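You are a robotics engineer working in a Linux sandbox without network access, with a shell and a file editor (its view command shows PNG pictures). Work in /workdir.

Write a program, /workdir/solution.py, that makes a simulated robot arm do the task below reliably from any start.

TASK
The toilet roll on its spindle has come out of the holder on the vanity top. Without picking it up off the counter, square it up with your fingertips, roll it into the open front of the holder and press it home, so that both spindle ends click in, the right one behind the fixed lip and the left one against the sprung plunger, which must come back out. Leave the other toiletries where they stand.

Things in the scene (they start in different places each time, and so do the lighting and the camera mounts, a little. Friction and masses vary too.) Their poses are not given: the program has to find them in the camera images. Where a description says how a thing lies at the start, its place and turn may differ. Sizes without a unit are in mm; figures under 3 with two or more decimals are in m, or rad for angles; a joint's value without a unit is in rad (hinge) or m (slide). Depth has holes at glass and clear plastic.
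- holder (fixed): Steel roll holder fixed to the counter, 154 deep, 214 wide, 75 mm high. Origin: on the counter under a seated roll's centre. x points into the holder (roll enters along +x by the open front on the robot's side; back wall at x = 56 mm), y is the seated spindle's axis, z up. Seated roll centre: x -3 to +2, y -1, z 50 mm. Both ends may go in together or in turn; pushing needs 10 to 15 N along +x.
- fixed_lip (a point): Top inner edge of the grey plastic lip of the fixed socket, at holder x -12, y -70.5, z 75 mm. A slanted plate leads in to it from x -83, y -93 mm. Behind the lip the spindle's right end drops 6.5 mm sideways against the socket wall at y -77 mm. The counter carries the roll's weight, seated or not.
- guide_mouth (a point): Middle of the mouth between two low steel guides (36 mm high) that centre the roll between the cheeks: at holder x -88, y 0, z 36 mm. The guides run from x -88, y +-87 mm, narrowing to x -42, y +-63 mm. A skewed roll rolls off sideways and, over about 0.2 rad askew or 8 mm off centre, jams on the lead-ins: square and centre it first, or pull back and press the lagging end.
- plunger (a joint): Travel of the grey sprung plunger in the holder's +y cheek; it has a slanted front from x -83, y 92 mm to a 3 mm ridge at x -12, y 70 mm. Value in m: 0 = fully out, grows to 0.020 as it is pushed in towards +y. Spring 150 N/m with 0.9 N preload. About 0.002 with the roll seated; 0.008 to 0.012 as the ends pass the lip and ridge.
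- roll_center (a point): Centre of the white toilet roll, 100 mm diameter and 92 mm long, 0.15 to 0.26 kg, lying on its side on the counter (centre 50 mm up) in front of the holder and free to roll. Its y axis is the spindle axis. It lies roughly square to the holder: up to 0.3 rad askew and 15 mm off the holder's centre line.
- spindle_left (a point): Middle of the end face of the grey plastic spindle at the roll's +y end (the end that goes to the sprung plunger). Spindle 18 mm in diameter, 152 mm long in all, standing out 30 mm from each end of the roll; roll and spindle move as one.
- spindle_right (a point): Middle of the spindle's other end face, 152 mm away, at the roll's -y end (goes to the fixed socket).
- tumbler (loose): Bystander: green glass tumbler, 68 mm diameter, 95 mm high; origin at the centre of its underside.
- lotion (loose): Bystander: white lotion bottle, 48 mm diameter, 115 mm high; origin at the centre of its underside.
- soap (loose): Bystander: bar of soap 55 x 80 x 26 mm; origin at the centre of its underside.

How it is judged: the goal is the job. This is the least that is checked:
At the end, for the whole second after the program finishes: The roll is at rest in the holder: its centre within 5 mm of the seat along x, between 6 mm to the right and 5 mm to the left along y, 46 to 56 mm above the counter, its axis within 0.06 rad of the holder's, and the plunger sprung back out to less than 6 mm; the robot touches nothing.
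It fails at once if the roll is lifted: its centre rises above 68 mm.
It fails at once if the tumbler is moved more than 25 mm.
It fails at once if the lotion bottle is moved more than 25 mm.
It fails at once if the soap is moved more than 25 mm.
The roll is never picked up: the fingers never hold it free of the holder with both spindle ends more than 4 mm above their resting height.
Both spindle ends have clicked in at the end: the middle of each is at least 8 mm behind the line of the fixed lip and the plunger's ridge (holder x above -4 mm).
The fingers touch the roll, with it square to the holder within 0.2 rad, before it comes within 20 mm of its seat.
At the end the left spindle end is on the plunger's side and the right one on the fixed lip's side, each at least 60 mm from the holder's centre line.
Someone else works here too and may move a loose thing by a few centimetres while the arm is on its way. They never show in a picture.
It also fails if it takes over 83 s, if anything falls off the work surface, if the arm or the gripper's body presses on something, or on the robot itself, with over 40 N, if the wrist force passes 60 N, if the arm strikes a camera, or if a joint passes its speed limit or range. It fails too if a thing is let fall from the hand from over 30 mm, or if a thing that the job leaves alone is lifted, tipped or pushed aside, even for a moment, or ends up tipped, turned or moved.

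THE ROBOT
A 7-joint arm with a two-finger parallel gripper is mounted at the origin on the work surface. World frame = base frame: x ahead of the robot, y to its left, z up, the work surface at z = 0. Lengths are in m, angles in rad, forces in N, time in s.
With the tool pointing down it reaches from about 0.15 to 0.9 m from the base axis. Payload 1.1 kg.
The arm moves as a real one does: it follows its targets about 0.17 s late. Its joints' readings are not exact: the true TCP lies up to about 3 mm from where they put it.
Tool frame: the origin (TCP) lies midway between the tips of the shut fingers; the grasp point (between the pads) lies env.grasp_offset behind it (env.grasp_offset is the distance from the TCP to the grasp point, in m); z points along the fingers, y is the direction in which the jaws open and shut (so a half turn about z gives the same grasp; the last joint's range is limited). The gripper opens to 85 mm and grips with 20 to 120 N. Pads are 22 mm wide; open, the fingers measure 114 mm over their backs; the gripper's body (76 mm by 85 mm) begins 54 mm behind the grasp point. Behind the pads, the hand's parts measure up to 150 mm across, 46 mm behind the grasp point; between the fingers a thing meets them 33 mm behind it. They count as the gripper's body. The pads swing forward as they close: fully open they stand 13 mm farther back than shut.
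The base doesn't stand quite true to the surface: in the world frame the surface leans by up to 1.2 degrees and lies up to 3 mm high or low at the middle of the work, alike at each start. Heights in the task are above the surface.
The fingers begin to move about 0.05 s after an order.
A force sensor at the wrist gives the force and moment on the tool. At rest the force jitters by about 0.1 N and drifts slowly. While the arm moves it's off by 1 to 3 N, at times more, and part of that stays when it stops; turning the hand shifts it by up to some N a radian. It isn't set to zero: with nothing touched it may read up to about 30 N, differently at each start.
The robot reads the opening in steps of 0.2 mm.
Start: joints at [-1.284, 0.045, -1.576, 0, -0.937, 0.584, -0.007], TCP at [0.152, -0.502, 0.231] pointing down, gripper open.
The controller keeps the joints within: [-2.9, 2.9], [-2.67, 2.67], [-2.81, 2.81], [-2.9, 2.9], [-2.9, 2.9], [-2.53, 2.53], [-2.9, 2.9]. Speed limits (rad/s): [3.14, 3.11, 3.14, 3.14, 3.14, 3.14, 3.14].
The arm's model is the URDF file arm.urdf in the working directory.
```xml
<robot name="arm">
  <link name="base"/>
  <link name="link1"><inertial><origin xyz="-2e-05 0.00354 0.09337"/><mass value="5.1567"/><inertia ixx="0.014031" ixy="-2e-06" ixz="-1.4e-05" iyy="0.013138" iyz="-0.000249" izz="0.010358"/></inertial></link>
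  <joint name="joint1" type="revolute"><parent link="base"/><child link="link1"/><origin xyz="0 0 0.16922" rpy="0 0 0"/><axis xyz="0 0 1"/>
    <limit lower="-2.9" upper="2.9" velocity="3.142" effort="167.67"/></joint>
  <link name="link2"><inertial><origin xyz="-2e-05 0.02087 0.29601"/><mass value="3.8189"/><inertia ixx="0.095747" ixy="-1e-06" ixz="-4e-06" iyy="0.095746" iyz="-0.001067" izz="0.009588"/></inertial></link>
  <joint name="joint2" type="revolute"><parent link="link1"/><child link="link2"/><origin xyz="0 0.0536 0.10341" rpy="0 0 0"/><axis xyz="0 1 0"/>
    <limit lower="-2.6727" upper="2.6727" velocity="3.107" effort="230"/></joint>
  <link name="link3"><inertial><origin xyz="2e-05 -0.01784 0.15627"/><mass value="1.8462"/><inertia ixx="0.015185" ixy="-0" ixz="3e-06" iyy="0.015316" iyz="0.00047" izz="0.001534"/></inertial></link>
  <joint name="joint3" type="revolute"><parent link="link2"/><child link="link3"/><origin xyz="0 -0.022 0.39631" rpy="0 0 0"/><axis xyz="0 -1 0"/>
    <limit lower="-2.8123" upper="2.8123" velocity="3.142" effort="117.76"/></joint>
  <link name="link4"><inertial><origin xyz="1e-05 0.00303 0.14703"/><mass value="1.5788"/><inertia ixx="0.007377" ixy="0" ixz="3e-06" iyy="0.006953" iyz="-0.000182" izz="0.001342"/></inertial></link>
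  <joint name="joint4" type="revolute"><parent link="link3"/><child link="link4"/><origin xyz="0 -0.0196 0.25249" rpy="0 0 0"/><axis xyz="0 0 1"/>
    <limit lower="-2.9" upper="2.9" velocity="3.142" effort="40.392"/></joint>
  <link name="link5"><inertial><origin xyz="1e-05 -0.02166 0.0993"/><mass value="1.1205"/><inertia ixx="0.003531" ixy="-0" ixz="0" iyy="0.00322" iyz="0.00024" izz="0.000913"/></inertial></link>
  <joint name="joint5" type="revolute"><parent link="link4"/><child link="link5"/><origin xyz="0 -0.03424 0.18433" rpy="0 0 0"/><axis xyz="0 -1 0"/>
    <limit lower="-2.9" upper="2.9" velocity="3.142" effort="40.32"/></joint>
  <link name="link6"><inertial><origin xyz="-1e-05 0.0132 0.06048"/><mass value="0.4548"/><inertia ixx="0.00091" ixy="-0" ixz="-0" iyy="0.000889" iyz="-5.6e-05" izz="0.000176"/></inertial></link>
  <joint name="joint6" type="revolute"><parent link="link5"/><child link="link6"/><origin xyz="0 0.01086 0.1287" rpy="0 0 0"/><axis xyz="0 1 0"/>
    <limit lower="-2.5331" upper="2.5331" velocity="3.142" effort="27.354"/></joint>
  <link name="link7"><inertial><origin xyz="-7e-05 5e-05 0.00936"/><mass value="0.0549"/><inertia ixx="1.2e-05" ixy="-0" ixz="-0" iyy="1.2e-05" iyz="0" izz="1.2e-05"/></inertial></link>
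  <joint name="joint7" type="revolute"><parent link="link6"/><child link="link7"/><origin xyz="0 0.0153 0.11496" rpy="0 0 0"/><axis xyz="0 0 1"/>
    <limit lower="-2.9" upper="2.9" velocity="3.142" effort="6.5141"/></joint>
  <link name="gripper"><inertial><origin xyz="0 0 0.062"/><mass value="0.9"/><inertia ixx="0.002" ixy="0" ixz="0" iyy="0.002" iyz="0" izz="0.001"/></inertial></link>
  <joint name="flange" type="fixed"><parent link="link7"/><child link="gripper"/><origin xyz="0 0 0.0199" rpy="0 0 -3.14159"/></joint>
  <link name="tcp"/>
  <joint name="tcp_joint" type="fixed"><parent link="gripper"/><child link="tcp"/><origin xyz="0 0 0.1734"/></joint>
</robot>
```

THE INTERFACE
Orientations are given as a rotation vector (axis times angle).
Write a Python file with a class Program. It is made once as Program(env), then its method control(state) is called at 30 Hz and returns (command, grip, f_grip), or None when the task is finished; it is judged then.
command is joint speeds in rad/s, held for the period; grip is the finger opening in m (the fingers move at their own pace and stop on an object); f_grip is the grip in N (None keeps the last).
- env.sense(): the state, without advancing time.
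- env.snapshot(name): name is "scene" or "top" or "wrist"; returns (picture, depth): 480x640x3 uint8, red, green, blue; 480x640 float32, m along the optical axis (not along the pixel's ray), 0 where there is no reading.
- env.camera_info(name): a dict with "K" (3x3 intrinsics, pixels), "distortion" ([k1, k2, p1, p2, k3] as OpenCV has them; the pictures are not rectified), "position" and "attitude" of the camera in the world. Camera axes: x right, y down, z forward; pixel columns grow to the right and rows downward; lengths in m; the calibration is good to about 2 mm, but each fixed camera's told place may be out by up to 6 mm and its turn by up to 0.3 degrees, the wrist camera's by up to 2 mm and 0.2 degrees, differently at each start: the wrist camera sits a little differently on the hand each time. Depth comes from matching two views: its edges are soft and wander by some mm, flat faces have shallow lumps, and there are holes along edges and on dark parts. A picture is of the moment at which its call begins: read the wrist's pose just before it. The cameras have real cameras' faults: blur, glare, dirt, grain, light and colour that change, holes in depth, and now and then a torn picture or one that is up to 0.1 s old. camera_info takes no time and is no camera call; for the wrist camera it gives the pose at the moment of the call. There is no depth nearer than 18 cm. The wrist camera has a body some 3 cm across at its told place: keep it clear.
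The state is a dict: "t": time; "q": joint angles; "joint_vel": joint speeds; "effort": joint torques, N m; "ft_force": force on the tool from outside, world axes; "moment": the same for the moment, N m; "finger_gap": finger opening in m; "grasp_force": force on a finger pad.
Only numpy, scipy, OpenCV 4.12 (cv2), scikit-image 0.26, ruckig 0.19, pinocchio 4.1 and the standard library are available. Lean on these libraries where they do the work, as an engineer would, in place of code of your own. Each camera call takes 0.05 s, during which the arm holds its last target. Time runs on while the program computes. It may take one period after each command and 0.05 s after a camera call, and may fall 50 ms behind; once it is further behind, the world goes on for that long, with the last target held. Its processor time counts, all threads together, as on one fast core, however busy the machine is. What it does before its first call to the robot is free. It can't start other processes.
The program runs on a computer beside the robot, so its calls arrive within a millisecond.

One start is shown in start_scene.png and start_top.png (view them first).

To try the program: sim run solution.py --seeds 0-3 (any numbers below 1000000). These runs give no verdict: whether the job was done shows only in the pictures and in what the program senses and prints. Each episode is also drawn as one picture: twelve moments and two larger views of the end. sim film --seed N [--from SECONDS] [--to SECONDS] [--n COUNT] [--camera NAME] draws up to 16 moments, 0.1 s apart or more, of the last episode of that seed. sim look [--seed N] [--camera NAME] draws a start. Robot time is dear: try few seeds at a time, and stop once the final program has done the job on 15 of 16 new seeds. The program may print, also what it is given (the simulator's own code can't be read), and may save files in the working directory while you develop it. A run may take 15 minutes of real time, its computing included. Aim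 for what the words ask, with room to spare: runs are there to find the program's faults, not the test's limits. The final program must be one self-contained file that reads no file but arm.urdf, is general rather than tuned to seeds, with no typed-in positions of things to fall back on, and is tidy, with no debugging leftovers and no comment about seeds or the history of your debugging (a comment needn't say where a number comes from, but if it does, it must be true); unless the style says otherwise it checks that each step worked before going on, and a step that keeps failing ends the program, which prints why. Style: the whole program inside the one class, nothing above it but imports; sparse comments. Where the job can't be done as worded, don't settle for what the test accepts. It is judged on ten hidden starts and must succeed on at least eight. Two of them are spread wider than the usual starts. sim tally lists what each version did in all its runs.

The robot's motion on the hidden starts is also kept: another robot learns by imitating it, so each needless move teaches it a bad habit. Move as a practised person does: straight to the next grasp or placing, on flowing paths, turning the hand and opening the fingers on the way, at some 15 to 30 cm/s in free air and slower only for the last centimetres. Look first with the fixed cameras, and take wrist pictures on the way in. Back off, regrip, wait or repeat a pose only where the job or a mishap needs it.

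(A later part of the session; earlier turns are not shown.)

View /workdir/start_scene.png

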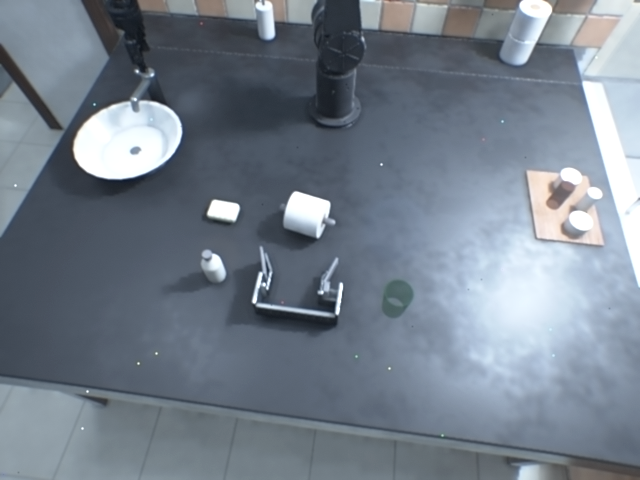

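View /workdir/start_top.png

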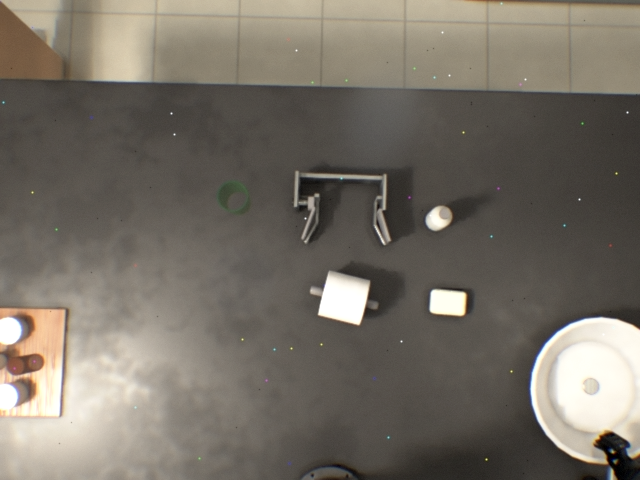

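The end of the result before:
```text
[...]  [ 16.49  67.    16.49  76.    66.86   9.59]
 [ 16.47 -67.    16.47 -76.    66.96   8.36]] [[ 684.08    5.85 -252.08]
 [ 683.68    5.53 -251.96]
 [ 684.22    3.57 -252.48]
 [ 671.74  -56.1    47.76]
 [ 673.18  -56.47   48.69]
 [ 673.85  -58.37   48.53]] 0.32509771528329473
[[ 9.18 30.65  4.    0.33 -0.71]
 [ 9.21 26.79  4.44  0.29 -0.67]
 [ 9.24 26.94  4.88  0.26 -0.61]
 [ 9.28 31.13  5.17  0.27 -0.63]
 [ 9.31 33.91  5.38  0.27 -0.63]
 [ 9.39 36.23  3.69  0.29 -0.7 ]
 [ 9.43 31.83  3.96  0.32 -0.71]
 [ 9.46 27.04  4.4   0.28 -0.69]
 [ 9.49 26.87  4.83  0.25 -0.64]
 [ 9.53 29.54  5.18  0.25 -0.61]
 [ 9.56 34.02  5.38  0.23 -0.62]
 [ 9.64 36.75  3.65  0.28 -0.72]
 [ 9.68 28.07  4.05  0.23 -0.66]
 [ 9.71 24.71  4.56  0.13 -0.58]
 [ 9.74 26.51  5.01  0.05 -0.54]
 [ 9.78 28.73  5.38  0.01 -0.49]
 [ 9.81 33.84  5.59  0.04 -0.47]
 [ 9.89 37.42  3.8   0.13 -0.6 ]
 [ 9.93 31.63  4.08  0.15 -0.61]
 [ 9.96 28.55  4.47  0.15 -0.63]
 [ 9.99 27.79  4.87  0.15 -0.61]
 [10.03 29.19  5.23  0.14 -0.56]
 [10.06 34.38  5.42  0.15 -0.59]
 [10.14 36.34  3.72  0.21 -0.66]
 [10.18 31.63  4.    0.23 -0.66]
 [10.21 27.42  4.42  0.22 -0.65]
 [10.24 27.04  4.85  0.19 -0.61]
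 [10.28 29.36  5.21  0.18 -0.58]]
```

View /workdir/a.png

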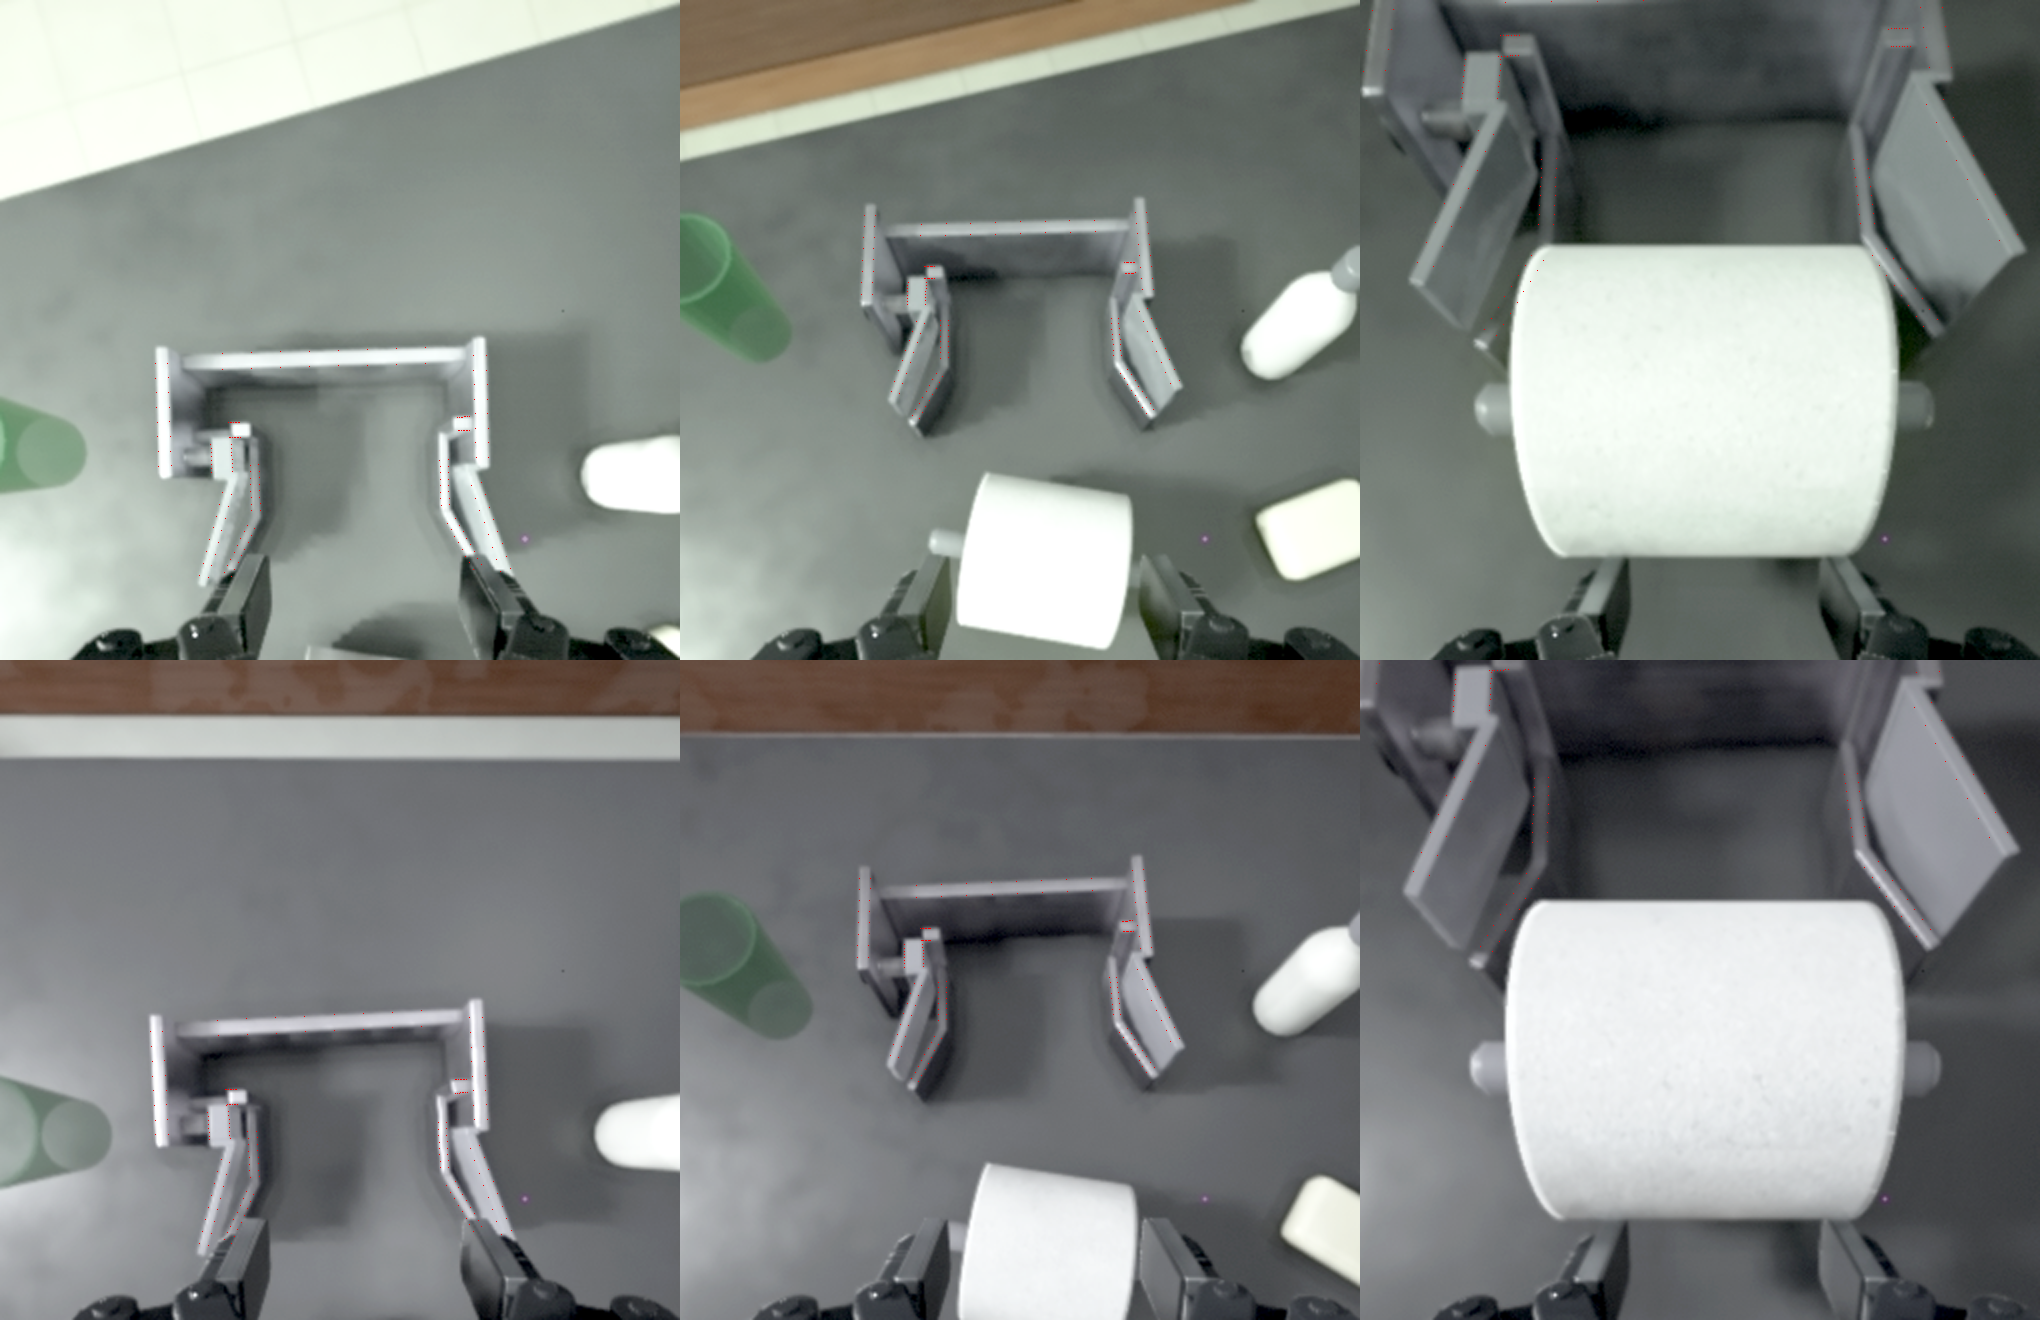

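```bash
cd /workdir; cat > solution.py <<'E'
from types import SimpleNamespace

import cv2
import numpy as np
import pinocchio as pin
from scipy.interpolate import BPoly
from scipy.spatial.transform import Rotation


class Program:
    """Squares the roll with two fingertips, rolls it into the holder and presses it home.

    Pushed just above its axis the roll locks against the fingertips and slides, so it can be
    turned and centred; pushed well below its axis it rolls.
    Poses are (x, y, yaw) on the counter: the holder's in the world, the roll's in the holder.
    """

    DT = 1 / 30
    RADIUS, HALF_LENGTH = 0.050, 0.046
    GAP, HALF_SPAN = 0.056, 0.035
    TIP = np.array([0.011, 0.0, -0.0055])  # between the fingertips' leading edges, tool frame
    TILT = 0.55
    SLIDE_HEIGHT, ROLL_HEIGHT, PRESS_HEIGHT = 0.056, 0.027, 0.050
    ENTRY_Y, LIP_Y, SEAT_Y = 0.002, 0.0055, -0.001

    # Top faces of the holder's parts, in mm: x0, y0, x1, y1 of the centre line, height, width.
    FRAME = [(-14, -81, 65, -81, 74, 8), (-14, 112.4, 65, 112.4, 75, 8),
             (62, -70, 62, 100, 54, 10), (-14, -74, -82, -95.5, 75, 6),
             (-43, -67, -85, -89, 36, 6), (-43, 67, -85, 89, 36, 6),
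             (-40, -65, 0, -65, 36, 6), (-40, 65, 0, 65, 36, 6),
             (15.5, 67, 15.5, 76, 67, 9), (15.5, -67, 15.5, -76, 67, 9)]
    PLUNGER = [(-16, 74.6, -82, 95.1, 68, 6), (-12, 79.5, 9, 79.5, 68, 12.5)]

    class Failed(Exception):
        pass

    def __init__(self, env):
        self.env = env
        self.model = pin.buildModelFromUrdf("arm.urdf")
        self.data = self.model.createData()
        self.tcp = self.model.getFrameId("tcp")
        self.frame_edges = self.strip_edges(self.FRAME)
        self.plunger_edges = self.strip_edges(self.PLUNGER)
        self.holder_edges = self.strip_edges(self.FRAME + self.PLUNGER)
        self.state = self.q = None
        self.holder = self.roll = self.plane = None
        self.holders, self.planes, self.forces = [], [], []
        self.force_zero = np.zeros(3)
        self.velocity = np.zeros(4)
        self.steps = self.job()

    def control(self, state):
        self.state = state
        self.forces = self.forces[-7:] + [state["ft_force"]]
        if self.q is None:
            self.q = np.array(state["q"])
        try:
            speeds = next(self.steps)
        except StopIteration:
            return None
        except self.Failed as reason:
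            print("Giving up:", reason)
            return None
        self.q = self.q + speeds * self.DT
        return speeds, self.GAP, 40.0

    # ---- The job

    def job(self):
        self.survey()
        yield from self.approach()
        yield from self.square_up()
        yield from self.roll_in()
        yield from self.press()
        yield from self.withdraw()
        self.seated()

    def behind_roll(self):
        """Fingertip place just short of first touching the roll, holder frame."""
        x, y, yaw = self.roll
        reach = self.RADIUS * np.cos(yaw) + self.HALF_SPAN * abs(np.tan(yaw))
        return np.array([x - reach - 0.012, y - self.RADIUS * np.sin(yaw), self.SLIDE_HEIGHT])

    def approach(self):
        """One curve down behind the roll, its end corrected by wrist pictures on the way."""
        start, first = self.tip_pose(self.q)
        goal, yaw = self.to_world(self.holder, self.behind_roll(), self.plane), self.holder[2]
        grid = np.linspace(0, 1, 120)
        looks = [0.22, 0.13, 0.07, 0.03, 0.008]
        u = speed = 0.0
        while u < 1:
            shift = self.to_world(self.holder, self.behind_roll(), self.plane) - goal
            goal = goal + self.limited(0.25 * shift, 0.12 * self.DT)
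            yaw += 0.2 * (self.holder[2] - yaw)
            level = np.r_[0.6 * start[:2] + 0.4 * goal[:2], start[2]]
            run_in = goal + [-0.09 * np.cos(yaw), -0.09 * np.sin(yaw), 0.05]
            curve = BPoly(np.array([start, level, run_in, goal])[:, None], [0, 1])
            arc = np.r_[0, np.linalg.norm(np.diff(curve(grid), axis=0), axis=1).cumsum()]
            done = np.interp(u, grid, arc)
            left = arc[-1] - done
            if looks and left < looks[0]:
                looks.pop(0)
                self.look()
            braking = np.sqrt(0.05 ** 2 + 0.6 * left) / (1 + np.linalg.norm(shift) / (0.3 * left + 0.003))
            speed = np.clip(min(0.30, braking), speed - 1.0 * self.DT, speed + 0.7 * self.DT)
            u = np.interp(done + speed * self.DT, arc, grid)
            turn = min(1.0, u / 0.8)
            twist = pin.log3(self.attitude(yaw) @ first.T) * turn ** 2 * (3 - 2 * turn)
            yield self.joint_speeds(curve(u), pin.exp3(twist) @ first)
        self.velocity = np.array([speed, 0, 0, 0])
        self.force_zero = np.mean(self.forces, axis=0)

    def square_up(self):
        """Slide the roll against both fingertips until it is square and on the centre line."""
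        touch_x, touch_y, _ = self.behind_roll() + [0.012, 0, 0]
        offset = 0.0
        for tick in range(1, 300):
            x, y, _, _ = self.hand(self.q)
            if tick % 8 == 0 and self.look():
                actual = self.hand(self.seen_from)
                if actual[0] > touch_x:
                    offset = self.behind_roll()[1] - actual[1]
            error = self.ENTRY_Y - (y + offset)
            if x > touch_x + 0.008 and abs(error) < 0.002 and abs(self.roll[2]) < 0.04:
                return
            if x + self.RADIUS > -0.075:
                return
            slope = np.clip(error / 0.012, -0.5, 0.5) if x > touch_x else (touch_y - y) / 0.012
            yield self.drive(0.055, 0.055 * slope, self.SLIDE_HEIGHT)

    def roll_in(self):
        """Dip under the axis so that the roll turns, and rise with it before the plunger."""
        while True:
            x, _, z, _ = self.hand(self.q)
            roll_x = x + np.sqrt(self.RADIUS ** 2 - (z - self.RADIUS) ** 2)
            if roll_x > -0.045 or self.force()[0] < -7:
                return
            height = np.interp(roll_x, [-0.070, -0.052], [self.ROLL_HEIGHT, self.PRESS_HEIGHT])
            speed = np.interp(z - height, [0.008, 0.024], [0.07, 0.02])
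            yield self.drive(speed, 0.0, height)

    def press(self):
        """Follow the spindle round the lip and press until it meets its stops."""
        self.look()
        offset = self.roll[1] - self.hand(self.seen_from)[1]
        for tick in range(150):
            x, y, _, _ = self.hand(self.q)
            roll_x = x + self.RADIUS
            push = -self.force()[0]
            if push > 20 or roll_x > 0.01:
                return
            lane = np.interp(roll_x, [-0.040, -0.025, -0.003, 0.001], [self.ENTRY_Y, self.LIP_Y, self.LIP_Y, self.SEAT_Y])
            speed = np.clip(-2.0 * roll_x, 0.008, 0.04) * np.clip((26 - push) / 16, 0.2, 1)
            yield self.drive(speed, np.clip(4 * (lane - offset - y), -0.01, 0.01), self.PRESS_HEIGHT)

    def withdraw(self):
        for tick in range(15):
            yield self.drive(-0.06, 0, self.PRESS_HEIGHT)
        for tick in range(8):
            yield self.drive(0, 0, self.PRESS_HEIGHT)

    def seated(self):
        self.look()
        plunger, share = self.fit_edges(self.view, lambda pose: self.plunger_edges, self.holders[-1], 0.012, 0.0)
        tip = self.to_local(self.holders[-1], self.compose(plunger, [-0.04, 0.08, 0]))
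        print("FINAL", self.roll * [1e3, 1e3, 1], (tip[1] - 0.08) * 1e3, share)

    # ---- Motion

    def tip_pose(self, q):
        pin.framesForwardKinematics(self.model, self.data, q)
        frame = self.data.oMf[self.tcp]
        return frame.translation + frame.rotation @ self.TIP, frame.rotation.copy()

    def hand(self, q):
        """Fingertips' x, y, height and yaw in the holder frame."""
        place, turn = self.tip_pose(q)
        x, y, yaw = self.to_local(self.holder, [*place[:2], np.arctan2(turn[0, 1], -turn[1, 1])])
        return np.array([x, y, self.height(place, self.plane), yaw])

    def attitude(self, yaw):
        return Rotation.from_euler("ZYX", [yaw, -self.TILT, np.pi]).as_matrix()

    def force(self):
        """Force on the fingers in the holder's axes."""
        force = np.mean(self.forces[-2:], axis=0) - self.force_zero
        return np.r_[force[:2] @ self.rot(self.holder[2]), force[2]]

    def drive(self, vx, vy, height, yaw=0.0):
        """One period at a velocity in the holder frame, settling on a height and a yaw."""
        _, _, z, now = self.hand(self.q)
        wanted = [vx, vy, np.clip(6 * (height - z), -0.12, 0.12), np.clip(5 * (yaw - now), -0.6, 0.6)]
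        self.velocity += 0.5 * (wanted - self.velocity)
        step = self.velocity * self.DT
        place = self.tip_pose(self.q)[0] + np.r_[self.rot(self.holder[2]) @ step[:2], step[2]]
        return self.joint_speeds(place, self.attitude(self.holder[2] + now + step[3]))

    def joint_speeds(self, tip, turn):
        """Damped least squares; the spare freedom keeps the elbow open and the wrist bent."""
        q = self.q.copy()
        posture = np.zeros(7)
        posture[5] = (-0.3 - q[5]) * 3.0 * np.linalg.norm(tip - self.tip_pose(q)[0])
        for bias in (posture, np.zeros(7)):
            place, now = self.tip_pose(q)
            error = np.r_[tip - place - (turn - now) @ self.TIP, pin.log3(turn @ now.T)]
            jac = pin.computeFrameJacobian(self.model, self.data, q, self.tcp, pin.LOCAL_WORLD_ALIGNED)
            q += bias + jac.T @ np.linalg.solve(jac @ jac.T + 1e-5 * np.eye(6), error - jac @ bias)
        q = np.clip(q, self.model.lowerPositionLimit + 0.05, self.model.upperPositionLimit - 0.05)
        speeds = (q - self.q) / self.DT
        return speeds / max(1.0, np.abs(speeds).max() / 2.2)

    # ---- Geometry

    @staticmethod
    def limited(vector, size):
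        return vector * size / max(size, np.linalg.norm(vector))

    @staticmethod
    def rot(angle):
        return np.array([[np.cos(angle), -np.sin(angle)], [np.sin(angle), np.cos(angle)]])

    @staticmethod
    def height(points, plane):
        return points[..., 2] - points[..., :2] @ plane[:2] - plane[2]

    def compose(self, frame, pose):
        return np.r_[frame[:2] + self.rot(frame[2]) @ pose[:2], frame[2] + pose[2]]

    def to_local(self, frame, pose):
        return np.r_[(pose[:2] - frame[:2]) @ self.rot(frame[2]), pose[2] - frame[2]]

    def to_world(self, pose, points, plane):
        foot = points[..., :2] @ self.rot(pose[2]).T + pose[:2]
        up = points[..., 2:]
        return np.concatenate([foot - up * plane[:2], up + foot @ plane[:2, None] + plane[2]], axis=-1)

    # ---- Vision

    def take_view(self, name, stride):
        self.seen_from = np.array(self.env.sense()["q"])
        info = self.env.camera_info(name)
        picture, depth = self.env.snapshot(name)
        grey = cv2.medianBlur(cv2.cvtColor(picture, cv2.COLOR_RGB2GRAY), 3)
        view = SimpleNamespace(K=np.array(info["K"]), distortion=np.array(info["distortion"]),
                               place=np.array(info["position"]), turn=pin.exp3(np.array(info["attitude"])),
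                               shade=cv2.GaussianBlur(np.sqrt(grey, dtype=np.float32), (0, 0), 0.7))
        rows, columns = np.array(np.nonzero(depth[::stride, ::stride])) * stride
        view.points = np.zeros((0, 3))
        if len(rows):
            rays = cv2.undistortPoints(np.c_[columns, rows][:, None].astype(np.float32), view.K, view.distortion)
            rays = np.c_[rays[:, 0], np.ones(len(rows))]
            view.points = rays * depth[rows, columns, None] @ view.turn.T + view.place
        view.plane = self.fit_counter(view.points[::1 + len(rows) // 15000])
        return view

    def fit_counter(self, points):
        """The counter as z = a x + b y + c; the known one if too little of it shows."""
        x, y, z = points.T
        points = points[(np.abs(z) < 0.04) & (x > 0.15) & (x < 0.9) & (np.abs(y) < 0.45)]
        basis = np.c_[points[:, :2], np.ones(len(points))]
        keep = np.ones(len(points), bool)
        for tolerance in (0.012, 0.006, 0.004, 0.003, 0.003):
            if keep.sum() < 500:
                return self.plane
            plane = np.linalg.lstsq(basis[keep], points[keep, 2], rcond=None)[0]
            keep = np.abs(self.height(points, plane)) < tolerance
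        return plane

    def project(self, view, pose, points):
        seen = (self.to_world(pose, points, view.plane) - view.place) @ view.turn
        ray = seen[..., :2] / np.maximum(seen[..., 2:], 0.01)
        r2 = ray[..., :1] ** 2 + ray[..., 1:] ** 2
        return ray * (1 + r2 * (view.distortion[0] + r2 * view.distortion[1])) * np.diag(view.K)[:2] + view.K[:2, 2]

    @staticmethod
    def sample(view, pixels):
        return cv2.remap(view.shade, pixels.astype(np.float32), None, cv2.INTER_LINEAR,
                         borderMode=cv2.BORDER_REPLICATE)

    def survey(self):
        """Find the holder and the roll in a fixed camera's height map."""
        cell, corner, shape = 0.004, np.array([0.15, -0.5]), (215, 250)
        for name in ("top", "top", "scene", "top", "scene"):
            view = self.take_view(name, 1)
            if view.plane is None:
                continue
            index = np.rint((view.points[:, :2] - corner) / cell).astype(int)
            inside = ((index >= 0) & (index < shape)).all(axis=1)
            heights = np.zeros(shape)
            np.maximum.at(heights, tuple(index[inside].T), self.height(view.points[inside], view.plane))
            holder, match = self.match_holder(heights, cell, corner)
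            roll = self.match_roll(heights, cell, corner, holder)
            if match < 0.4 or roll is None:
                continue
            refined, share = self.fit_edges(view, lambda pose: self.holder_edges, holder, 0.010, 0.08)
            self.holder = refined if share > 0.4 else holder
            refined, share = self.fit_edges(view, lambda pose: self.roll_edges(view, pose), roll, 0.012, 0.15)
            self.roll = self.to_local(self.holder, refined if share > 0.5 else roll)
            self.plane = view.plane
            return
        raise self.Failed("the fixed cameras do not show the holder with the roll in front of it")

    def match_holder(self, heights, cell, corner):
        walls = ((heights > 0.03) & (heights < 0.085)).astype(np.float32)
        lines = np.array([s[:4] for s in self.FRAME + self.PLUNGER if s[4] > 50]).reshape(-1, 2, 2) / 1000
        middle, found = 37, []
        for yaw in np.arange(-1.0, 1.01, 0.05):
            template = np.zeros((2 * middle + 1,) * 2, np.uint8)
            ends = (lines @ self.rot(yaw).T / cell + middle)[..., ::-1]
            cv2.polylines(template, list(np.rint(ends * 16).astype(np.int32)), False, 255, 2, cv2.LINE_AA, 4)
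            template = cv2.GaussianBlur(template.astype(np.float32), (0, 0), 1)
            _, score, _, at = cv2.minMaxLoc(cv2.matchTemplate(walls, template, cv2.TM_CCOEFF_NORMED))
            found.append((np.r_[corner + (np.array(at[::-1]) + middle) * cell, yaw], score))
        return max(found, key=lambda item: item[1])

    def match_roll(self, heights, cell, corner, holder):
        tall = cv2.morphologyEx((heights > 0.07).astype(np.uint8), cv2.MORPH_CLOSE, np.ones((3, 3)))
        tall = cv2.morphologyEx(tall, cv2.MORPH_OPEN, np.ones((5, 5)))
        for contour in cv2.findContours(tall, cv2.RETR_EXTERNAL, cv2.CHAIN_APPROX_NONE)[0]:
            centre, size, angle = cv2.minAreaRect(np.ascontiguousarray(contour[:, 0, ::-1]))
            x, y, yaw = self.to_local(holder, np.r_[corner + np.array(centre) * cell, np.radians(angle)])
            if 0.06 < min(size) * cell and max(size) * cell < 0.125 and -0.4 < x < 0.02 and abs(y) < 0.12:
                return self.compose(holder, [x, y, (yaw + np.pi / 4) % (np.pi / 2) - np.pi / 4])
        return None

    def look(self, name="wrist"):
        """Update the poses. Holder and roll come from one picture, so its age cancels between them."""
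        view = self.view = self.take_view(name, 8)
        edges = self.holder_edges if self.hand(self.q)[0] < -0.09 else self.frame_edges
        holder, share = self.fit_edges(view, lambda pose: edges, self.holder, 0.014, 0.03)
        self.shares = [share]
        if share < 0.35:
            return False
        self.holders = self.holders[-2:] + [holder]
        self.planes = self.planes[-2:] + [view.plane]
        self.holder = np.median(self.holders, axis=0)
        self.plane = sorted(self.planes, key=lambda plane: self.height(view.place, plane))[len(self.planes) // 2]
        guess = self.roll.copy()
        hand = self.hand(self.seen_from)
        if hand[2] < 0.07:
            guess[0] = max(guess[0], hand[0] + self.RADIUS)
        guess = self.compose(holder, guess)
        roll, share = self.fit_edges(view, lambda pose: self.roll_edges(view, pose), guess, 0.012, 0.15)
        self.shares.append(share)
        if share < 0.75:
            guess = self.seek_roll(view, guess)
            other = self.fit_edges(view, lambda pose: self.roll_edges(view, pose), guess, 0.008, 0.1)
            roll, share = max((roll, share), other, key=lambda fit: fit[1])
            self.shares.append(share)
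        if share < 0.55:
            return False
        self.roll = self.to_local(holder, roll)
        return True

    def seek_roll(self, view, guess):
        """Wide search for the roll's bright outline, for when it is not where it was."""
        points, _, outward = (part[::2] for part in self.roll_edges(view, guess))
        span = np.arange(-0.063, 0.064, 0.007)
        shifts = np.stack(np.meshgrid(span, span, [0]), axis=-1).reshape(-1, 1, 3)
        found = []
        for turn in np.arange(-0.36, 0.37, 0.12):
            pose = guess + [0, 0, turn]
            inner, outer = (self.sample(view, self.project(view, pose, points + side * outward + shifts))
                            for side in (-0.005, 0.005))
            score = np.clip(inner - outer, -2, 4).mean(axis=1)
            found.append((self.compose(pose, shifts[score.argmax(), 0]), score.max()))
        return max(found, key=lambda item: item[1])[0]

    @staticmethod
    def strip_edges(strips):
        """Points on the long edges of top faces, with directions along and out of each edge."""
        edges = []
        for x0, y0, x1, y1, z, width in strips:
            length = np.hypot(x1 - x0, y1 - y0)
            along = np.array([x1 - x0, y1 - y0, 0]) / length
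            for outward in (np.cross(along, [0, 0, 1]), np.cross(along, [0, 0, -1])):
                for centre in np.linspace([x0, y0, z], [x1, y1, z], 4 + int(length / 10))[1:-1]:
                    edges.append(((centre + outward * width / 2) / 1000, along, outward))
        return np.swapaxes(edges, 0, 1)

    def roll_edges(self, view, pose):
        """The same for the roll's outline from this viewpoint: two straight sides and two rims."""
        x, y, _ = self.to_local(pose, view.place)
        z = self.height(view.place, view.plane) - self.RADIUS
        facing, half = np.arctan2(z, x), np.arccos(self.RADIUS / np.hypot(x, z))
        spread, axis = np.linspace(-0.85, 0.85, 16), np.tile([0.0, 1.0, 0.0], (16, 1))
        edges = []
        for side in (-1, 1):
            angle = facing + side * half
            radial = np.tile([np.cos(angle), 0, np.sin(angle)], (16, 1))
            edges.append([self.RADIUS * radial + self.HALF_LENGTH * spread[:, None] * axis, axis, radial])
            end_shows = side * y > self.HALF_LENGTH
            angle = facing + (np.pi + spread * (np.pi - half) if end_shows else spread * half)
            radial = np.c_[np.cos(angle), np.zeros(16), np.sin(angle)]
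            edges.append([self.RADIUS * radial + self.HALF_LENGTH * side * axis, np.cross(radial, axis), side * axis])
        points, along, outward = np.concatenate(edges, axis=1)
        return points + [0, 0, self.RADIUS], along, outward

    def fit_edges(self, view, edges_at, pose, reach, swing):
        """Lay model edges on the picture's: a grid search, then robust least squares.

        Returns the pose and the share of the points in view that lie on an edge.
        """
        for search in (True, False, False):
            points, along, outward = edges_at(pose)
            pixels = self.project(view, pose, points)
            shown = ((pixels > 3) & (pixels < [636, 476])).all(axis=1)
            if shown.sum() < 0.3 * len(points):
                return pose, 0.0
            points, along, outward, pixels = points[shown], along[shown], outward[shown], pixels[shown]
            normal = (self.project(view, pose, points + 1e-3 * along) - pixels)[:, ::-1] * [1, -1]
            facing = ((self.project(view, pose, points + 1e-3 * outward) - pixels) * normal).sum(axis=1)
            normal /= np.copysign(np.linalg.norm(normal, axis=1), facing)[:, None]
            jac = np.stack([((self.project(view, pose + step, points) - pixels) * normal).sum(axis=1) / 1e-4
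                            for step in 1e-4 * np.eye(3)], axis=1)
            width = 60 if search else 3
            offsets = np.arange(-width, width + 0.1, 0.25)
            line = pixels[:, None] + normal[:, None] * offsets[:, None]
            drop = self.sample(view, line - normal[:, None]) - self.sample(view, line + normal[:, None])
            # Things are mostly brighter than what lies behind them, but not against glare.
            strength = np.maximum(drop, -0.4 * drop)
            if search:
                span = np.linspace(-reach, reach, 17)
                moves = np.stack(np.meshgrid(span, span, np.linspace(-swing, swing, 7)), axis=-1).reshape(-1, 3)
                index = np.clip(4 * (moves @ jac.T + width) + 0.5, 0, len(offsets) - 1).astype(np.int32)
                vote = cv2.GaussianBlur(np.tanh(np.abs(drop)) * np.where(drop > 0, 1.0, 0.4), (13, 1), 3)
                pose = pose + moves[vote[np.arange(len(points)), index].sum(axis=1).argmax()]
                continue
            found, trust = offsets[strength.argmax(axis=1)], np.clip(strength.max(axis=1) / 0.8, 0.01, 1)
            move = np.zeros(3)
            for scale in (3.0, 2.0, 1.2, 0.8, 0.8):
                weighted = jac.T * trust / (1 + ((found - jac @ move) / scale) ** 2)
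                move = np.linalg.solve(weighted @ jac + np.diag([1e5, 1e5, 1e3]), weighted @ found)
            pose = pose + move
        return pose, np.mean((np.abs(found - jac @ move) < 1.5) & (trust > 0.25))
E
cat > hook.txt <<'E'

import pickle, time
_P=Program
class Program(_P):
    VERB=1
    def __init__(s,env):
        np.set_printoptions(precision=3,suppress=True,linewidth=200)
        s.log=[];s.pics=[];s.ph=''
        class E:
            def __getattr__(e,k): return getattr(env,k)
            def snapshot(e,n):
                i=env.camera_info(n); r=env.snapshot(n); s.pics.append([n,r[0],r[1],i,s.state['t'],s.ph,s.holder,s.roll,s.plane,s.q,s.state['q']]); return r
        super().__init__(E())
    def look(s,*a,**k):
        t=time.process_time(); r=super().look(*a,**k)
        if s.VERB or not r: print(' look %.2f'%s.state['t'],s.ph,a,r,np.round(getattr(s,'shares',0),2),'roll',s.roll*[1e3,1e3,1],'hand',(s.hand(s.seen_from)*1e3).round(1),'H',(s.holders[-1]*1e3).round(1) if s.holders else '','F',s.force().round(1),'%.0fms'%((time.process_time()-t)*1e3))
        return r
    def control(s,st):
        r=super().control(st)
        g=s.steps.gi_yieldfrom; ph=g.__name__ if g is not None else 'end'
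        if ph!=s.ph and s.roll is not None: print('%.2f'%st['t'],ph,'roll',s.roll*[1e3,1e3,1],*(('H',s.holder) if not s.ph else ()),*(('q',s.q.round(2)) if ph=='square_up' else ())); s.ph=ph
        if s.roll is not None: s.log.append((st['t'],ph,s.hand(s.q),s.hand(st['q']),s.force(),st['q'],s.tip_pose(st['q'])[0],st['finger_gap']))
        if r is None:
            f='data/r_%d.pkl'%int(s.env.camera_info('top')['position'][2]*1e5); print(f); pickle.dump((s.log,s.pics),open(f,'wb'))
        return r
E
cat solution.py hook.txt > dev.py; sim run dev.py --seeds 0-3
```

```text
seed 0: ran (11.37 s, 0.07 s of it while the program computed)
  peaks (forces smoothed over 0.04 s; joint_speed as a share of its limit): {'wrist_N': 17.46, 'joint_speed': 0.45}
  printed:
    0.00 approach roll [-180.29    12.463    0.146] H [ 0.714 -0.011 -0.298]
     look 1.96 approach () True [0.53 0.83] roll [-177.02    17.881    0.111] hand [-332.7 -206.1  169.7 -331.1] H [ 711.7   -2.5 -257.9] F [  2.1   6.5 -10.4] 45ms
     look 2.34 approach () True [0.48 0.81] roll [-176.648   15.751    0.106] hand [-311.9 -113.5  138.1 -116. ] H [ 710.2   -1.9 -265.6] F [ 0.9  7.2 -9.8] 43ms
     look 2.62 approach () True [0.78 0.92] roll [-177.987   13.14     0.115] hand [-295.2  -54.   111.5  -13.5] H [ 716.7    4.9 -269.6] F [  0.9   6.1 -10. ] 41ms
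     look 2.91 approach () True [0.85 0.95] roll [-176.568   12.213    0.138] hand [-278.4  -17.5   85.     6. ] H [ 709.2   -5.5 -283.8] F [  1.3   6.1 -10.5] 35ms
     look 3.16 approach () True [0.9 1. ] roll [-176.917   12.342    0.137] hand [-262.3    0.5   68.9   19.7] H [ 709.    -6.7 -286.5] F [  0.7   6.5 -10.8] 30ms
    3.34 square_up roll [-176.917   12.342    0.137] q [ 0.5  -0.13 -2.32 -0.66 -0.83 -0.19  1.25]
     look 3.58 square_up () True [0.95 0.97] roll [-178.062   12.49     0.132] hand [-240.1    6.1   57.     7.9] H [ 710.1   -8.2 -289.6] F [-0.  -0.2 -0.4] 37ms
     look 3.89 square_up () True [0.94 0.97] roll [-174.37    11.094    0.116] hand [-225.1    5.4   57.2    8.2] H [ 710.5   -8.4 -290.9] F [-0.7  0.3  0.6] 47ms
     look 4.21 square_up () True [0.9  0.98] roll [-163.694    5.993    0.068] hand [-211.6    3.1   56.6    4.2] H [ 712.1   -9.3 -294. ] F [-0.6  0.1  0.9] 36ms
     look 4.53 square_up () True [0.88 0.97] roll [-149.247    1.48     0.005] hand [-197.2    2.    56.4    4.4] H [ 710.5   -8.6 -295.1] F [-1.   0.3  0.9] 40ms
    4.53 roll_in roll [-149.247    1.48     0.005]
     look 6.08 roll_in () True [0.52 0.72 0.73] roll [-59.765   3.479   0.011] hand [-104.3    3.8   32.     3. ] H [ 713.1   -9.1 -293.7] F [-0.5 -0.  -0. ] 94ms
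    6.08 press roll [-59.765   3.479   0.011]
    9.26 withdraw roll [-59.765   3.479   0.011]
     look 10.03 withdraw () True [0.56 0.61 1.  ] roll [3.157 0.096 0.01 ] hand [-67.6  -0.3  50.6   1.3] H [ 711.8   -9.  -298.8] F [-0.5  0.1 -0.2] 63ms
    FINAL [3.157 0.096 0.01 ] 2.28331294293245 1.0
    10.03 end roll [3.157 0.096 0.01 ]
    data/r_136986.pkl
seed 1: ran (11.54 s, 0.07 s of it while the program computed)
  peaks (forces smoothed over 0.04 s; joint_speed as a share of its limit): {'wrist_N': 19.74, 'joint_speed': 0.49}
  printed:
    0.00 approach roll [-195.383   -1.249   -0.05 ] H [0.661 0.21  0.269]
     look 2.06 approach () True [0.57 0.86] roll [-196.271   -0.023   -0.05 ] hand [-426.8 -177.7  165.5 -387.5] H [664.6 209.3 258. ] F [-1.  -5.3 -2.5] 56ms
     look 2.44 approach () False [0.3] roll [-196.271   -0.023   -0.05 ] hand [-370.7  -97.2  132.6 -118. ] H [664.6 209.3 258. ] F [-1. -6. -2.] 32ms
     look 2.73 approach () True [0.83 0.89] roll [-192.867   -4.028   -0.046] hand [-331.9  -46.9  105.2  -26.1] H [658.6 209.5 268.8] F [-0.5 -6.2 -1.5] 29ms
     look 3.01 approach () True [0.99 0.95] roll [-195.66    -2.76    -0.054] hand [-300.7  -14.4   81.6   -8.2] H [661.2 208.8 271.7] F [-1.4 -4.8 -2.6] 30ms
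     look 3.29 approach () True [0.99 1.  ] roll [-195.659   -2.331   -0.054] hand [-276.2   -1.4   67.    -7.2] H [660.9 208.  272.2] F [-0.2 -4.9 -2.8] 33ms
    3.48 square_up roll [-195.659   -2.331   -0.054] q [ 0.41 -0.32 -2.42 -0.15 -0.94 -0.44  0.25]
     look 3.71 square_up () True [0.99 1.  ] roll [-196.742   -2.151   -0.055] hand [-255.2    1.8   57.3    1.8] H [662.2 207.4 269.8] F [-0.5 -0.  -0.2] 28ms
     look 4.03 square_up () True [1.   0.98] roll [-192.868   -0.522   -0.02 ] hand [-241.4    1.9   56.7    1.2] H [662.5 207.5 270.5] F [-2.3 -0.2  1.3] 38ms
    4.03 roll_in roll [-192.868   -0.522   -0.02 ]
     look 6.21 roll_in () True [0.49 0.7  0.7 ] roll [-60.992   1.379   0.002] hand [-103.4    2.4   31.7    0.8] H [666.2 207.6 265. ] F [-1.4  0.1  0.2] 74ms
    6.21 press roll [-60.992   1.379   0.002]
    9.43 withdraw roll [-60.992   1.379   0.002]
     look 10.19 withdraw () True [0.54 0.27 0.91] roll [ 2.605 -0.524  0.007] hand [-67.4  -1.5  50.9   2.6] H [662.  207.3 262.6] F [-0.3 -0.   0.5] 66ms
    FINAL [ 2.605 -0.524  0.007] 1.9120348664542486 0.9583333333333334
    10.19 end roll [ 2.605 -0.524  0.007]
    data/r_135167.pkl
seed 2: ran (11.35 s, 0.05 s of it while the program computed)
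  peaks (forces smoothed over 0.04 s; joint_speed as a share of its limit): {'wrist_N': 20.37, 'joint_speed': 0.45}
  printed:
    0.00 approach roll [-187.682    7.11    -0.264] H [ 0.696 -0.061 -0.247]
     look 1.77 approach () True [0.49 0.94] roll [-185.874    9.157   -0.289] hand [-346.3 -186.8  176.  -360.1] H [ 693.9  -55.9 -224.4] F [ 0.8 -2.8 -9. ] 51ms
     look 2.12 approach () True [0.55 0.8 ] roll [-186.987    8.646   -0.296] hand [-331.1 -103.9  142.9 -153.7] H [ 694.3  -54.2 -219.6] F [ 0.2 -1.9 -9.1] 37ms
     look 2.43 approach () True [0.84 0.78] roll [-186.303    7.228   -0.279] hand [-310.2  -37.2  112.7  -23.4] H [ 692.1  -57.1 -236.6] F [-0.6 -2.1 -8.3] 29ms
     look 2.72 approach () True [0.8 1. ] roll [-184.059    6.279   -0.262] hand [-291.2   -1.    86.4   13.1] H [ 688.3  -59.3 -247.8] F [-0.3 -1.9 -9. ] 39ms
     look 2.97 approach () True [0.86 1.  ] roll [-185.695    5.799   -0.259] hand [-272.9   13.6   68.5   21. ] H [ 689.7  -60.8 -253.7] F [-0.  -2.  -8.5] 29ms
    3.18 square_up roll [-185.695    5.799   -0.259] q [ 0.36 -0.28 -2.43 -0.56 -0.8  -0.2   1.01]
     look 3.42 square_up () True [0.81 1.  ] roll [-186.828    5.708   -0.258] hand [-251.4   19.3   57.1   11.4] H [ 690.3  -61.9 -257.6] F [-0.2 -0.2  0.1] 30ms
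     look 3.73 square_up () True [0.79 0.98] roll [-182.596    6.297   -0.21 ] hand [-237.    15.4   56.9    8.3] H [ 690.5  -61.9 -256.3] F [-1.1 -0.7  1.3] 36ms
     look 4.05 square_up () True [0.77 0.97] roll [-172.716    8.969   -0.053] hand [-222.7    9.3   56.6    2.6] H [ 690.4  -61.7 -254.2] F [-0.6 -0.4  0.7] 39ms
     look 4.37 square_up () True [0.8 1. ] roll [-160.08     5.503   -0.002] hand [-208.     3.5   56.7   -1.4] H [ 691.   -61.6 -254.2] F [-1.3  0.4  1.3] 37ms
    4.37 roll_in roll [-160.08     5.503   -0.002]
     look 6.08 roll_in () True [0.64 0.89] roll [-59.019   3.932   0.   ] hand [-102.2    1.5   32.4    1.7] H [ 693.4  -61.3 -251.6] F [-1.2 -0.4  0.1] 49ms
    6.08 press roll [-59.019   3.932   0.   ]
    9.23 withdraw roll [-59.019   3.932   0.   ]
     look 10.00 withdraw () True [0.48 0.77] roll [-1.701 -1.129 -0.007] hand [-70.1  -4.   50.6  -0.2] H [ 695.2  -61.4 -268.5] F [-0.2 -0.3  0.3] 34ms
    FINAL [-1.701 -1.129 -0.007] 1.7131477378556081 0.9583333333333334
    10.00 end roll [-1.701 -1.129 -0.007]
    data/r_135299.pkl
seed 3: ran (11.12 s)
  peaks (forces smoothed over 0.04 s; joint_speed as a share of its limit): {'wrist_N': 18.82, 'joint_speed': 0.4}
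  printed:
    0.00 approach roll [-205.436   -1.834   -0.205] H [ 0.671 -0.064  0.049]
     look 1.38 approach () True [0.48 0.75] roll [-204.518    2.462   -0.235] hand [-418.9 -172.1  183.9 -539.7] H [675.9 -54.7  61.6] F [ 2.1 -0.6  1.4] 40ms
     look 1.73 approach () True [0.43 0.77] roll [-204.677   -0.358   -0.214] hand [-377.7  -96.4  146.6 -207.6] H [674.8 -53.   55. ] F [ 3.9 -0.9  1.5] 35ms
     look 2.05 approach () True [0.73 0.75] roll [-203.014   -2.177   -0.191] hand [-340.1  -39.5  112.2  -25.4] H [673.  -53.8  53.9] F [1.8 0.3 0.5] 29ms
     look 2.33 approach () True [0.83 0.92] roll [-202.76    -3.494   -0.196] hand [-307.3   -7.9   87.5    3.2] H [671.3 -56.5  45.3] F [ 3.5 -0.2  0.4] 36ms
     look 2.58 approach () True [0.83 1.  ] roll [-203.924   -4.101   -0.194] hand [-287.8    6.9   67.9   13.6] H [671.9 -58.1  37.7] F [ 2.4 -0.3 -0.2] 35ms
    2.77 square_up roll [-203.924   -4.101   -0.194] q [-0.53 -0.39 -2.47  0.5  -1.03 -0.39 -0.93]
     look 3.00 square_up () True [0.79 0.78] roll [-205.587   -4.014   -0.193] hand [-267.1    5.7   57.3    9.8] H [673.1 -58.5  37.1] F [-0.1 -0.3 -0. ] 31ms
     look 3.32 square_up () True [0.84 0.95] roll [-199.75    -2.264   -0.139] hand [-253.3    4.1   56.9    4.7] H [672.8 -58.5  39.5] F [-1.  -0.7  1.8] 33ms
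     look 3.63 square_up () True [0.84 0.89] roll [-188.848    1.965   -0.021] hand [-238.9    2.6   56.6   -1.1] H [673.  -58.3  41.7] F [-1.4 -0.6  1.6] 32ms
    3.63 roll_in roll [-188.848    1.965   -0.021]
     look 5.78 roll_in () True [0.73 0.56 0.56] roll [-57.363   0.695  -0.021] hand [-102.7    1.5   31.9   -3.2] H [674.5 -58.1  47.2] F [-0.5 -0.   0.3] 84ms
    5.78 press roll [-57.363   0.695  -0.021]
    9.00 withdraw roll [-57.363   0.695  -0.021]
     look 9.77 withdraw () True [0.68 0.33 0.86] roll [ 2.018 -0.817 -0.004] hand [-67.6  -0.7  51.3  -5.3] H [672.9 -58.   46.2] F [ 0.  -0.3  0.6] 46ms
    FINAL [ 2.018 -0.817 -0.004] 2.835812927716355 0.9583333333333334
    9.77 end roll [ 2.018 -0.817 -0.004]
    data/r_138623.pkl
seed 0 drawn, picture: /workdir/pics/film_14_0.png
seed 1 drawn, picture: /workdir/pics/film_14_1.png
seed 2 drawn, picture: /workdir/pics/film_14_2.png
seed 3 drawn, picture: /workdir/pics/film_14_3.png
4 run
```

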